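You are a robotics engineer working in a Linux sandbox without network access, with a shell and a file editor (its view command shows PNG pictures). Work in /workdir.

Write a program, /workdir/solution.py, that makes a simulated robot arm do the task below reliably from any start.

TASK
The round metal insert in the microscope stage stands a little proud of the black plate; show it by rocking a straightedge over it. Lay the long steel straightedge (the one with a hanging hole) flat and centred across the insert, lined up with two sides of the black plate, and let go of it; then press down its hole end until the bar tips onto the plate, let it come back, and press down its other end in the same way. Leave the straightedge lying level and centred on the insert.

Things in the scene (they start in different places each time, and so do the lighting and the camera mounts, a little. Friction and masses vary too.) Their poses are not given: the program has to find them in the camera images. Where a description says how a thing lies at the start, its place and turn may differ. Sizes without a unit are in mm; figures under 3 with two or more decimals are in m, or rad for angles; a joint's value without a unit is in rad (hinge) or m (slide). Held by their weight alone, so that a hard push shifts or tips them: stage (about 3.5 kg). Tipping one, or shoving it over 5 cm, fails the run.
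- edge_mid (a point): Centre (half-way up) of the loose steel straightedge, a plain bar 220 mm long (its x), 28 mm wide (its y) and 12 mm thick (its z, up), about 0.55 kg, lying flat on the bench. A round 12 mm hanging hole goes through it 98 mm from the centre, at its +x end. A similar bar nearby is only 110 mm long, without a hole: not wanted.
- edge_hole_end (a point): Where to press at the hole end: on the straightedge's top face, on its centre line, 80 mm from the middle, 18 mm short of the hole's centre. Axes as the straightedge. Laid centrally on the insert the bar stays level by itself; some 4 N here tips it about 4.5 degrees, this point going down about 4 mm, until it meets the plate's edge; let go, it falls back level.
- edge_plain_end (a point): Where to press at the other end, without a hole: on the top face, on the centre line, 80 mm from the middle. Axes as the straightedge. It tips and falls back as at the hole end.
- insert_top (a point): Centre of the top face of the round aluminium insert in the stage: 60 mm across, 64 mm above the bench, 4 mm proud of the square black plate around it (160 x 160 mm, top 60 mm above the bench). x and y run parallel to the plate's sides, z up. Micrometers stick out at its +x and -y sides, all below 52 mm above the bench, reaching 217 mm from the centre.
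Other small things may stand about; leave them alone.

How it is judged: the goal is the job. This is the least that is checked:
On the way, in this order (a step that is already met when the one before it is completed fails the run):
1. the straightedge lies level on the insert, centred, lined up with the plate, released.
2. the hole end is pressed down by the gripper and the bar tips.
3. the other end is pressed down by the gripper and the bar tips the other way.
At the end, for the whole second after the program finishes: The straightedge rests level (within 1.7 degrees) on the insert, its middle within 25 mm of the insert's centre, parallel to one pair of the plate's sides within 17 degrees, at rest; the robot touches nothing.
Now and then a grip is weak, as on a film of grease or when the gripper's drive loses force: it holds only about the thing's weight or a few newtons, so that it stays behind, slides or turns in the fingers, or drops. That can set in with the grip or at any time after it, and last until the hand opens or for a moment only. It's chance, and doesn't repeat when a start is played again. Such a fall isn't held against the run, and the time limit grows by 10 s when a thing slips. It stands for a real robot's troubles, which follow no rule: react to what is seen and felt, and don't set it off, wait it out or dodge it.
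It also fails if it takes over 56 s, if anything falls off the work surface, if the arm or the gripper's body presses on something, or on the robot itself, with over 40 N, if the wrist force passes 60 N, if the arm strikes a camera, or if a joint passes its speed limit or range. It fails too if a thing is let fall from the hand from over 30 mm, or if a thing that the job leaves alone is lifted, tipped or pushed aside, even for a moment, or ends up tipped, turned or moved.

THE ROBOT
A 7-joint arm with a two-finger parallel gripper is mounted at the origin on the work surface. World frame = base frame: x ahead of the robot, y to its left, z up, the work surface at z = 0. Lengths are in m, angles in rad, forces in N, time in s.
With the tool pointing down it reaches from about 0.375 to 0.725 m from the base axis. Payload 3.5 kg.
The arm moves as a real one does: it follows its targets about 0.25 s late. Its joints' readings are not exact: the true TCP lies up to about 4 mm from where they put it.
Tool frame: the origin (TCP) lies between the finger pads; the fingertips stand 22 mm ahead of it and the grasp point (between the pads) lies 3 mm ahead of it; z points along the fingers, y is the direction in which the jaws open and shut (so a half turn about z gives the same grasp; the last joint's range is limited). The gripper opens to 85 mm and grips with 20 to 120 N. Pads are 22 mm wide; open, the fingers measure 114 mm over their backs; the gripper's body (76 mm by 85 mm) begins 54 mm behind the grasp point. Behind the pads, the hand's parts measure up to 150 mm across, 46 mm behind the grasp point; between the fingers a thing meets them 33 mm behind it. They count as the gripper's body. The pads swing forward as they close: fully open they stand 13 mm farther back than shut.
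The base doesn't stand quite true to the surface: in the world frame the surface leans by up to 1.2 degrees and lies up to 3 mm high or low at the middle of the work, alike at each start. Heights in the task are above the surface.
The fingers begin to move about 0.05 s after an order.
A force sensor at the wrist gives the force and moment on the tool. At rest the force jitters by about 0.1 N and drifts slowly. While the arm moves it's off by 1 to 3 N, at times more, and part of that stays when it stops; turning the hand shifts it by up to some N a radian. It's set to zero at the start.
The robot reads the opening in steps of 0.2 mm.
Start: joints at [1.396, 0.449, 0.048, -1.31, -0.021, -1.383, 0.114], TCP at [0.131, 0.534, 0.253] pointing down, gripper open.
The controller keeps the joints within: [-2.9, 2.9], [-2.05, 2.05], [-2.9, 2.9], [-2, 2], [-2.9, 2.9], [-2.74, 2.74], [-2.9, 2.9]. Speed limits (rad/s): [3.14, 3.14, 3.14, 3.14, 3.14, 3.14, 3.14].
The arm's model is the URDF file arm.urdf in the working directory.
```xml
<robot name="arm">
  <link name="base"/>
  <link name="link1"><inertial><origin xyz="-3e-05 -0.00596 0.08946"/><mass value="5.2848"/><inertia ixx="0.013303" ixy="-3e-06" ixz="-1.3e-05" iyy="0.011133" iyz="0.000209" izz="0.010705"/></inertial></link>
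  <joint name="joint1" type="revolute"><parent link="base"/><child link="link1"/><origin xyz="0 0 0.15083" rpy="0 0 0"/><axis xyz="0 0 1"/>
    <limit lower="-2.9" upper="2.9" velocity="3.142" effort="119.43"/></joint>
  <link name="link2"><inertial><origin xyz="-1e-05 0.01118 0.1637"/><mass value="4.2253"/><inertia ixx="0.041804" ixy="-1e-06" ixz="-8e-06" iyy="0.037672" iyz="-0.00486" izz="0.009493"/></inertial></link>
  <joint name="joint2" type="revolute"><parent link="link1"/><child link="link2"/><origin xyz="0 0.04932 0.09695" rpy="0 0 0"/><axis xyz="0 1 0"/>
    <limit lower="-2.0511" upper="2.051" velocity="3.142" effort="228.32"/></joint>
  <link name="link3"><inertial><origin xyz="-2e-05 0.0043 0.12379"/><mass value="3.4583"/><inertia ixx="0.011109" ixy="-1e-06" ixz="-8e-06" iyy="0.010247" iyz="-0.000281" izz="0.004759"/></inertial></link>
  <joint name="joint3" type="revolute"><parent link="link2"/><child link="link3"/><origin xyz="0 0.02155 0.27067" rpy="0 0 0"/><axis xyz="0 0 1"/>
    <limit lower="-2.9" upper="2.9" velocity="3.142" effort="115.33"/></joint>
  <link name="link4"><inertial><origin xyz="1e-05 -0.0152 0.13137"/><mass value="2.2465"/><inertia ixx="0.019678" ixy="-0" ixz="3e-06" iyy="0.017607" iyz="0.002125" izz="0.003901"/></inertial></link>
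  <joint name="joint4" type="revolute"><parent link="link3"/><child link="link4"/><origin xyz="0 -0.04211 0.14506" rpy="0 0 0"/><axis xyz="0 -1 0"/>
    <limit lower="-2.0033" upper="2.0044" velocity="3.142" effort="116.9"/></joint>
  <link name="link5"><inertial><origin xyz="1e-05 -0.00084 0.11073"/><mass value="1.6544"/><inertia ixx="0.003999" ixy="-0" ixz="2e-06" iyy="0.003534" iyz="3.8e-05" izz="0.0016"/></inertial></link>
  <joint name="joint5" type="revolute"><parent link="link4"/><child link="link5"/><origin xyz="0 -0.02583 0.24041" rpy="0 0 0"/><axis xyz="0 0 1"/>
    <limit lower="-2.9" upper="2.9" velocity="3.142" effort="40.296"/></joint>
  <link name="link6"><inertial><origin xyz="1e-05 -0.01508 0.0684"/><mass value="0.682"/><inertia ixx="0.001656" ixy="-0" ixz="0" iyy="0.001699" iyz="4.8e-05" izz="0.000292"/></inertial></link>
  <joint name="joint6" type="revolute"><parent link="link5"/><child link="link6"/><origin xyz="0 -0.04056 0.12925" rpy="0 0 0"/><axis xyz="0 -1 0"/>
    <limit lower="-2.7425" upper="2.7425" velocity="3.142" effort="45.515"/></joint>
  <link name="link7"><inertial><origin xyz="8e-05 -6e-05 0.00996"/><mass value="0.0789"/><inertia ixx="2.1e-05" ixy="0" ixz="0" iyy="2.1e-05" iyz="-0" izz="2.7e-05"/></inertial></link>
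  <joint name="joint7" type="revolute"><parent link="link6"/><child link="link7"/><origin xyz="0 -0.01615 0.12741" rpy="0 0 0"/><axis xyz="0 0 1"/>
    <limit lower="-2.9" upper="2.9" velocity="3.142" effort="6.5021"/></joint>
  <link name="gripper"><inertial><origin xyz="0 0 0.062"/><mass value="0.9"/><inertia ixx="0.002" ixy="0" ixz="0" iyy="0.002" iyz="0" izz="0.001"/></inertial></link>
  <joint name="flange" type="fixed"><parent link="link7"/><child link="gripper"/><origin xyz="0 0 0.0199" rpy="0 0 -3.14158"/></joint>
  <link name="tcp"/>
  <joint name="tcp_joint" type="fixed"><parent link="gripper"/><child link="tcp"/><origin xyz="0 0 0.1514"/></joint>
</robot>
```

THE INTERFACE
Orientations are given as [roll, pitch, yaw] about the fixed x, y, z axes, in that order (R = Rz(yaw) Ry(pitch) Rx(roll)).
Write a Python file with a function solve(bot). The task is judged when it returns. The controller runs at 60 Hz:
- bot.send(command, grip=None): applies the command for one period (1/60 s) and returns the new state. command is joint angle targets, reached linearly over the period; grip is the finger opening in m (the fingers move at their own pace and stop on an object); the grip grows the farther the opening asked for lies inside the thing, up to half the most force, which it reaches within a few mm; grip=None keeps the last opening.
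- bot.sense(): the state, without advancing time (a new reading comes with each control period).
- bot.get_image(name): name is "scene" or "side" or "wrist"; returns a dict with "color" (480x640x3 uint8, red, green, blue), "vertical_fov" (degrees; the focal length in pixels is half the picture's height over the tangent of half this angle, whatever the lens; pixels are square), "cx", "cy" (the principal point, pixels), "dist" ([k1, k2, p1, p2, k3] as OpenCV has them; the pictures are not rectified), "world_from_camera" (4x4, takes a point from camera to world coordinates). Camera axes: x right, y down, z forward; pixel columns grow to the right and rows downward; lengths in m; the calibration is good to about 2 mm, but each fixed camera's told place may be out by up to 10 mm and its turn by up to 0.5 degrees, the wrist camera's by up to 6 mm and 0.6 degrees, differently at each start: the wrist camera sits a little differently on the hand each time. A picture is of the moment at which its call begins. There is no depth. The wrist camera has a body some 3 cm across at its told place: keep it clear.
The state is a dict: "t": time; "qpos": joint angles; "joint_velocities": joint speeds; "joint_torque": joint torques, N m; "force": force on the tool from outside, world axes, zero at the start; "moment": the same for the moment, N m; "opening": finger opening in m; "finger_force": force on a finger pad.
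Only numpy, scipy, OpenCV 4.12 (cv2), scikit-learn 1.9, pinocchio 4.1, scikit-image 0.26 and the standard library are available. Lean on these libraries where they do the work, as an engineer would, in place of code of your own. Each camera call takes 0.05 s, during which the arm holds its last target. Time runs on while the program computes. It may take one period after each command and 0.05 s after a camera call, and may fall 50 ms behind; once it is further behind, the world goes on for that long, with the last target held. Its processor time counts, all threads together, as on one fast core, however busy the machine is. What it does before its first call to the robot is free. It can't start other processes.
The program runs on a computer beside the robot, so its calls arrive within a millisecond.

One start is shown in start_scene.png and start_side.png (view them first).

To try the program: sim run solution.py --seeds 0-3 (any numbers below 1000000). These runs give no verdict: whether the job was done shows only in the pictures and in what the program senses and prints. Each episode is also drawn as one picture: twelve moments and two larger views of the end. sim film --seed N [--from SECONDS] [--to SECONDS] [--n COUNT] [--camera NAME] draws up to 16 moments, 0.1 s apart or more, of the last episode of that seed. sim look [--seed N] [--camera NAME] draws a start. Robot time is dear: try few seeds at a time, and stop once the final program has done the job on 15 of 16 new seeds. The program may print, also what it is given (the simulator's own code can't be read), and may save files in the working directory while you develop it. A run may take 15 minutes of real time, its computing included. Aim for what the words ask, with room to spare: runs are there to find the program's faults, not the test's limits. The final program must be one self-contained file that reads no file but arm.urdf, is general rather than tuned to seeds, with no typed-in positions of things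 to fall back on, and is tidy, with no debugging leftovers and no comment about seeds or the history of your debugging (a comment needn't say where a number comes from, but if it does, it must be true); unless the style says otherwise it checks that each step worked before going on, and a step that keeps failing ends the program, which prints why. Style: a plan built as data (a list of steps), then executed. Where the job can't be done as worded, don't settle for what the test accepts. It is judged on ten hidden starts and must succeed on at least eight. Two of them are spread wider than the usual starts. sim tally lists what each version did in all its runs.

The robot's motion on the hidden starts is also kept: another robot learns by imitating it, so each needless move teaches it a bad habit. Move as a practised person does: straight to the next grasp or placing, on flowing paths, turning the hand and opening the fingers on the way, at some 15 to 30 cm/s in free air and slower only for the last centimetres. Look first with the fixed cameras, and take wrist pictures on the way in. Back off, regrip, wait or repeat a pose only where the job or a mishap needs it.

View /workdir/start_scene.png

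View /workdir/start_side.png

```bash
cd /workdir; ls -la; sim --help; sim run --help; sim look --help; sim film --help; nproc; python3 -V
```

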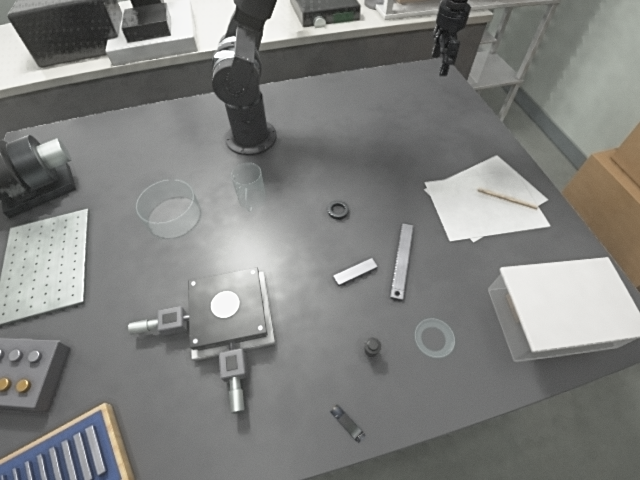

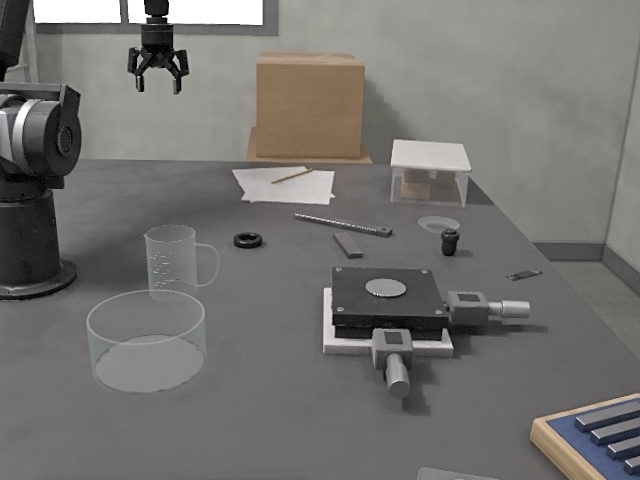

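```text
total 748
drwxr-xr-x  3 agent agent   4096 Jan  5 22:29 .
drwxr-xr-x 23 root  root    4096 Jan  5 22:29 ..
-rw-r--r--  1 agent agent   3482 Jan  1  1970 arm.urdf
drwxr-xr-x  2 agent agent   4096 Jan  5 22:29 pics
-rw-r--r--  1 agent agent 382560 Jan  1  1970 start_scene.png
-rw-r--r--  1 agent agent 361924 Jan  1  1970 start_side.png
usage: sim [-h] {run,look,film,tally} ...

positional arguments:
  {run,look,film,tally}

options:
  -h, --help            show this help message and exit
usage: sim run [-h] [--seeds SEEDS] [--film] program

positional arguments:
  program

options:
  -h, --help     show this help message and exit
  --seeds SEEDS
  --film
usage: sim look [-h] [--seed SEED] [--camera CAMERA]

options:
  -h, --help       show this help message and exit
  --seed SEED
  --camera CAMERA
usage: sim film [-h] [--seed SEED] [--from START] [--to STOP] [--n N]
                [--camera CAMERA]

options:
  -h, --help       show this help message and exit
  --seed SEED
  --from START
  --to STOP
  --n N
  --camera CAMERA
4
Python 3.13.15
```

```bash
cd /workdir; mkdir -p data; cat > grab.py <<'E'
import pickle,time,os
def solve(bot):
    d={n:bot.get_image(n) for n in ("scene","side","wrist")}
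    d['s']=bot.sense()
    f='data/g_%d.pkl'%(time.time()*1000)
    pickle.dump(d,open(f,'wb')); print(f)
E
time sim run grab.py --seeds 0-11; ls data pics
```

```text
seed 0: ran (1.45 s)
  peaks (forces smoothed over 0.04 s; joint_speed as a share of its limit): {'wrist_N': 0.03, 'joint_speed': 0.0}
  printed:
    data/g_1799188283756.pkl
seed 1: ran (1.45 s)
  peaks (forces smoothed over 0.04 s; joint_speed as a share of its limit): {'wrist_N': 0.03, 'joint_speed': 0.0}
  printed:
    data/g_1799188283809.pkl
seed 2: ran (1.45 s)
  peaks (forces smoothed over 0.04 s; joint_speed as a share of its limit): {'wrist_N': 0.03, 'joint_speed': 0.0}
  printed:
    data/g_1799188283747.pkl
seed 3: ran (1.45 s)
  peaks (forces smoothed over 0.04 s; joint_speed as a share of its limit): {'wrist_N': 0.03, 'joint_speed': 0.0}
  printed:
    data/g_1799188283703.pkl
seed 4: ran (1.45 s)
  peaks (forces smoothed over 0.04 s; joint_speed as a share of its limit): {'wrist_N': 0.03, 'joint_speed': 0.0}
  printed:
    data/g_1799188288640.pkl
seed 5: ran (1.45 s)
  peaks (forces smoothed over 0.04 s; joint_speed as a share of its limit): {'wrist_N': 0.03, 'joint_speed': 0.0}
  printed:
    data/g_1799188288642.pkl
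seed 6: ran (1.45 s)
  peaks (forces smoothed over 0.04 s; joint_speed as a share of its limit): {'wrist_N': 0.03, 'joint_speed': 0.0}
  printed:
    data/g_1799188288627.pkl
seed 7: ran (1.45 s)
  peaks (forces smoothed over 0.04 s; joint_speed as a share of its limit): {'wrist_N': 0.03, 'joint_speed': 0.0}
  printed:
    data/g_1799188289027.pkl
seed 8: ran (1.45 s)
  peaks (forces smoothed over 0.04 s; joint_speed as a share of its limit): {'wrist_N': 0.03, 'joint_speed': 0.0}
  printed:
    data/g_1799188293536.pkl
seed 9: ran (1.45 s)
  peaks (forces smoothed over 0.04 s; joint_speed as a share of its limit): {'wrist_N': 0.03, 'joint_speed': 0.0}
  printed:
    data/g_1799188293965.pkl
seed 10: ran (1.45 s)
  peaks (forces smoothed over 0.04 s; joint_speed as a share of its limit): {'wrist_N': 0.03, 'joint_speed': 0.0}
  printed:
    data/g_1799188293834.pkl
seed 11: ran (1.45 s)
  peaks (forces smoothed over 0.04 s; joint_speed as a share of its limit): {'wrist_N': 0.03, 'joint_speed': 0.0}
  printed:
    data/g_1799188294153.pkl
12 run
data:
g_1799188283703.pkl
g_1799188283747.pkl
g_1799188283756.pkl
g_1799188283809.pkl
g_1799188288627.pkl
g_1799188288640.pkl
g_1799188288642.pkl
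g_1799188289027.pkl
g_1799188293536.pkl
g_1799188293834.pkl
g_1799188293965.pkl
g_1799188294153.pkl

pics:

real	0m15.605s
user	0m0.031s
sys	0m0.004s
```

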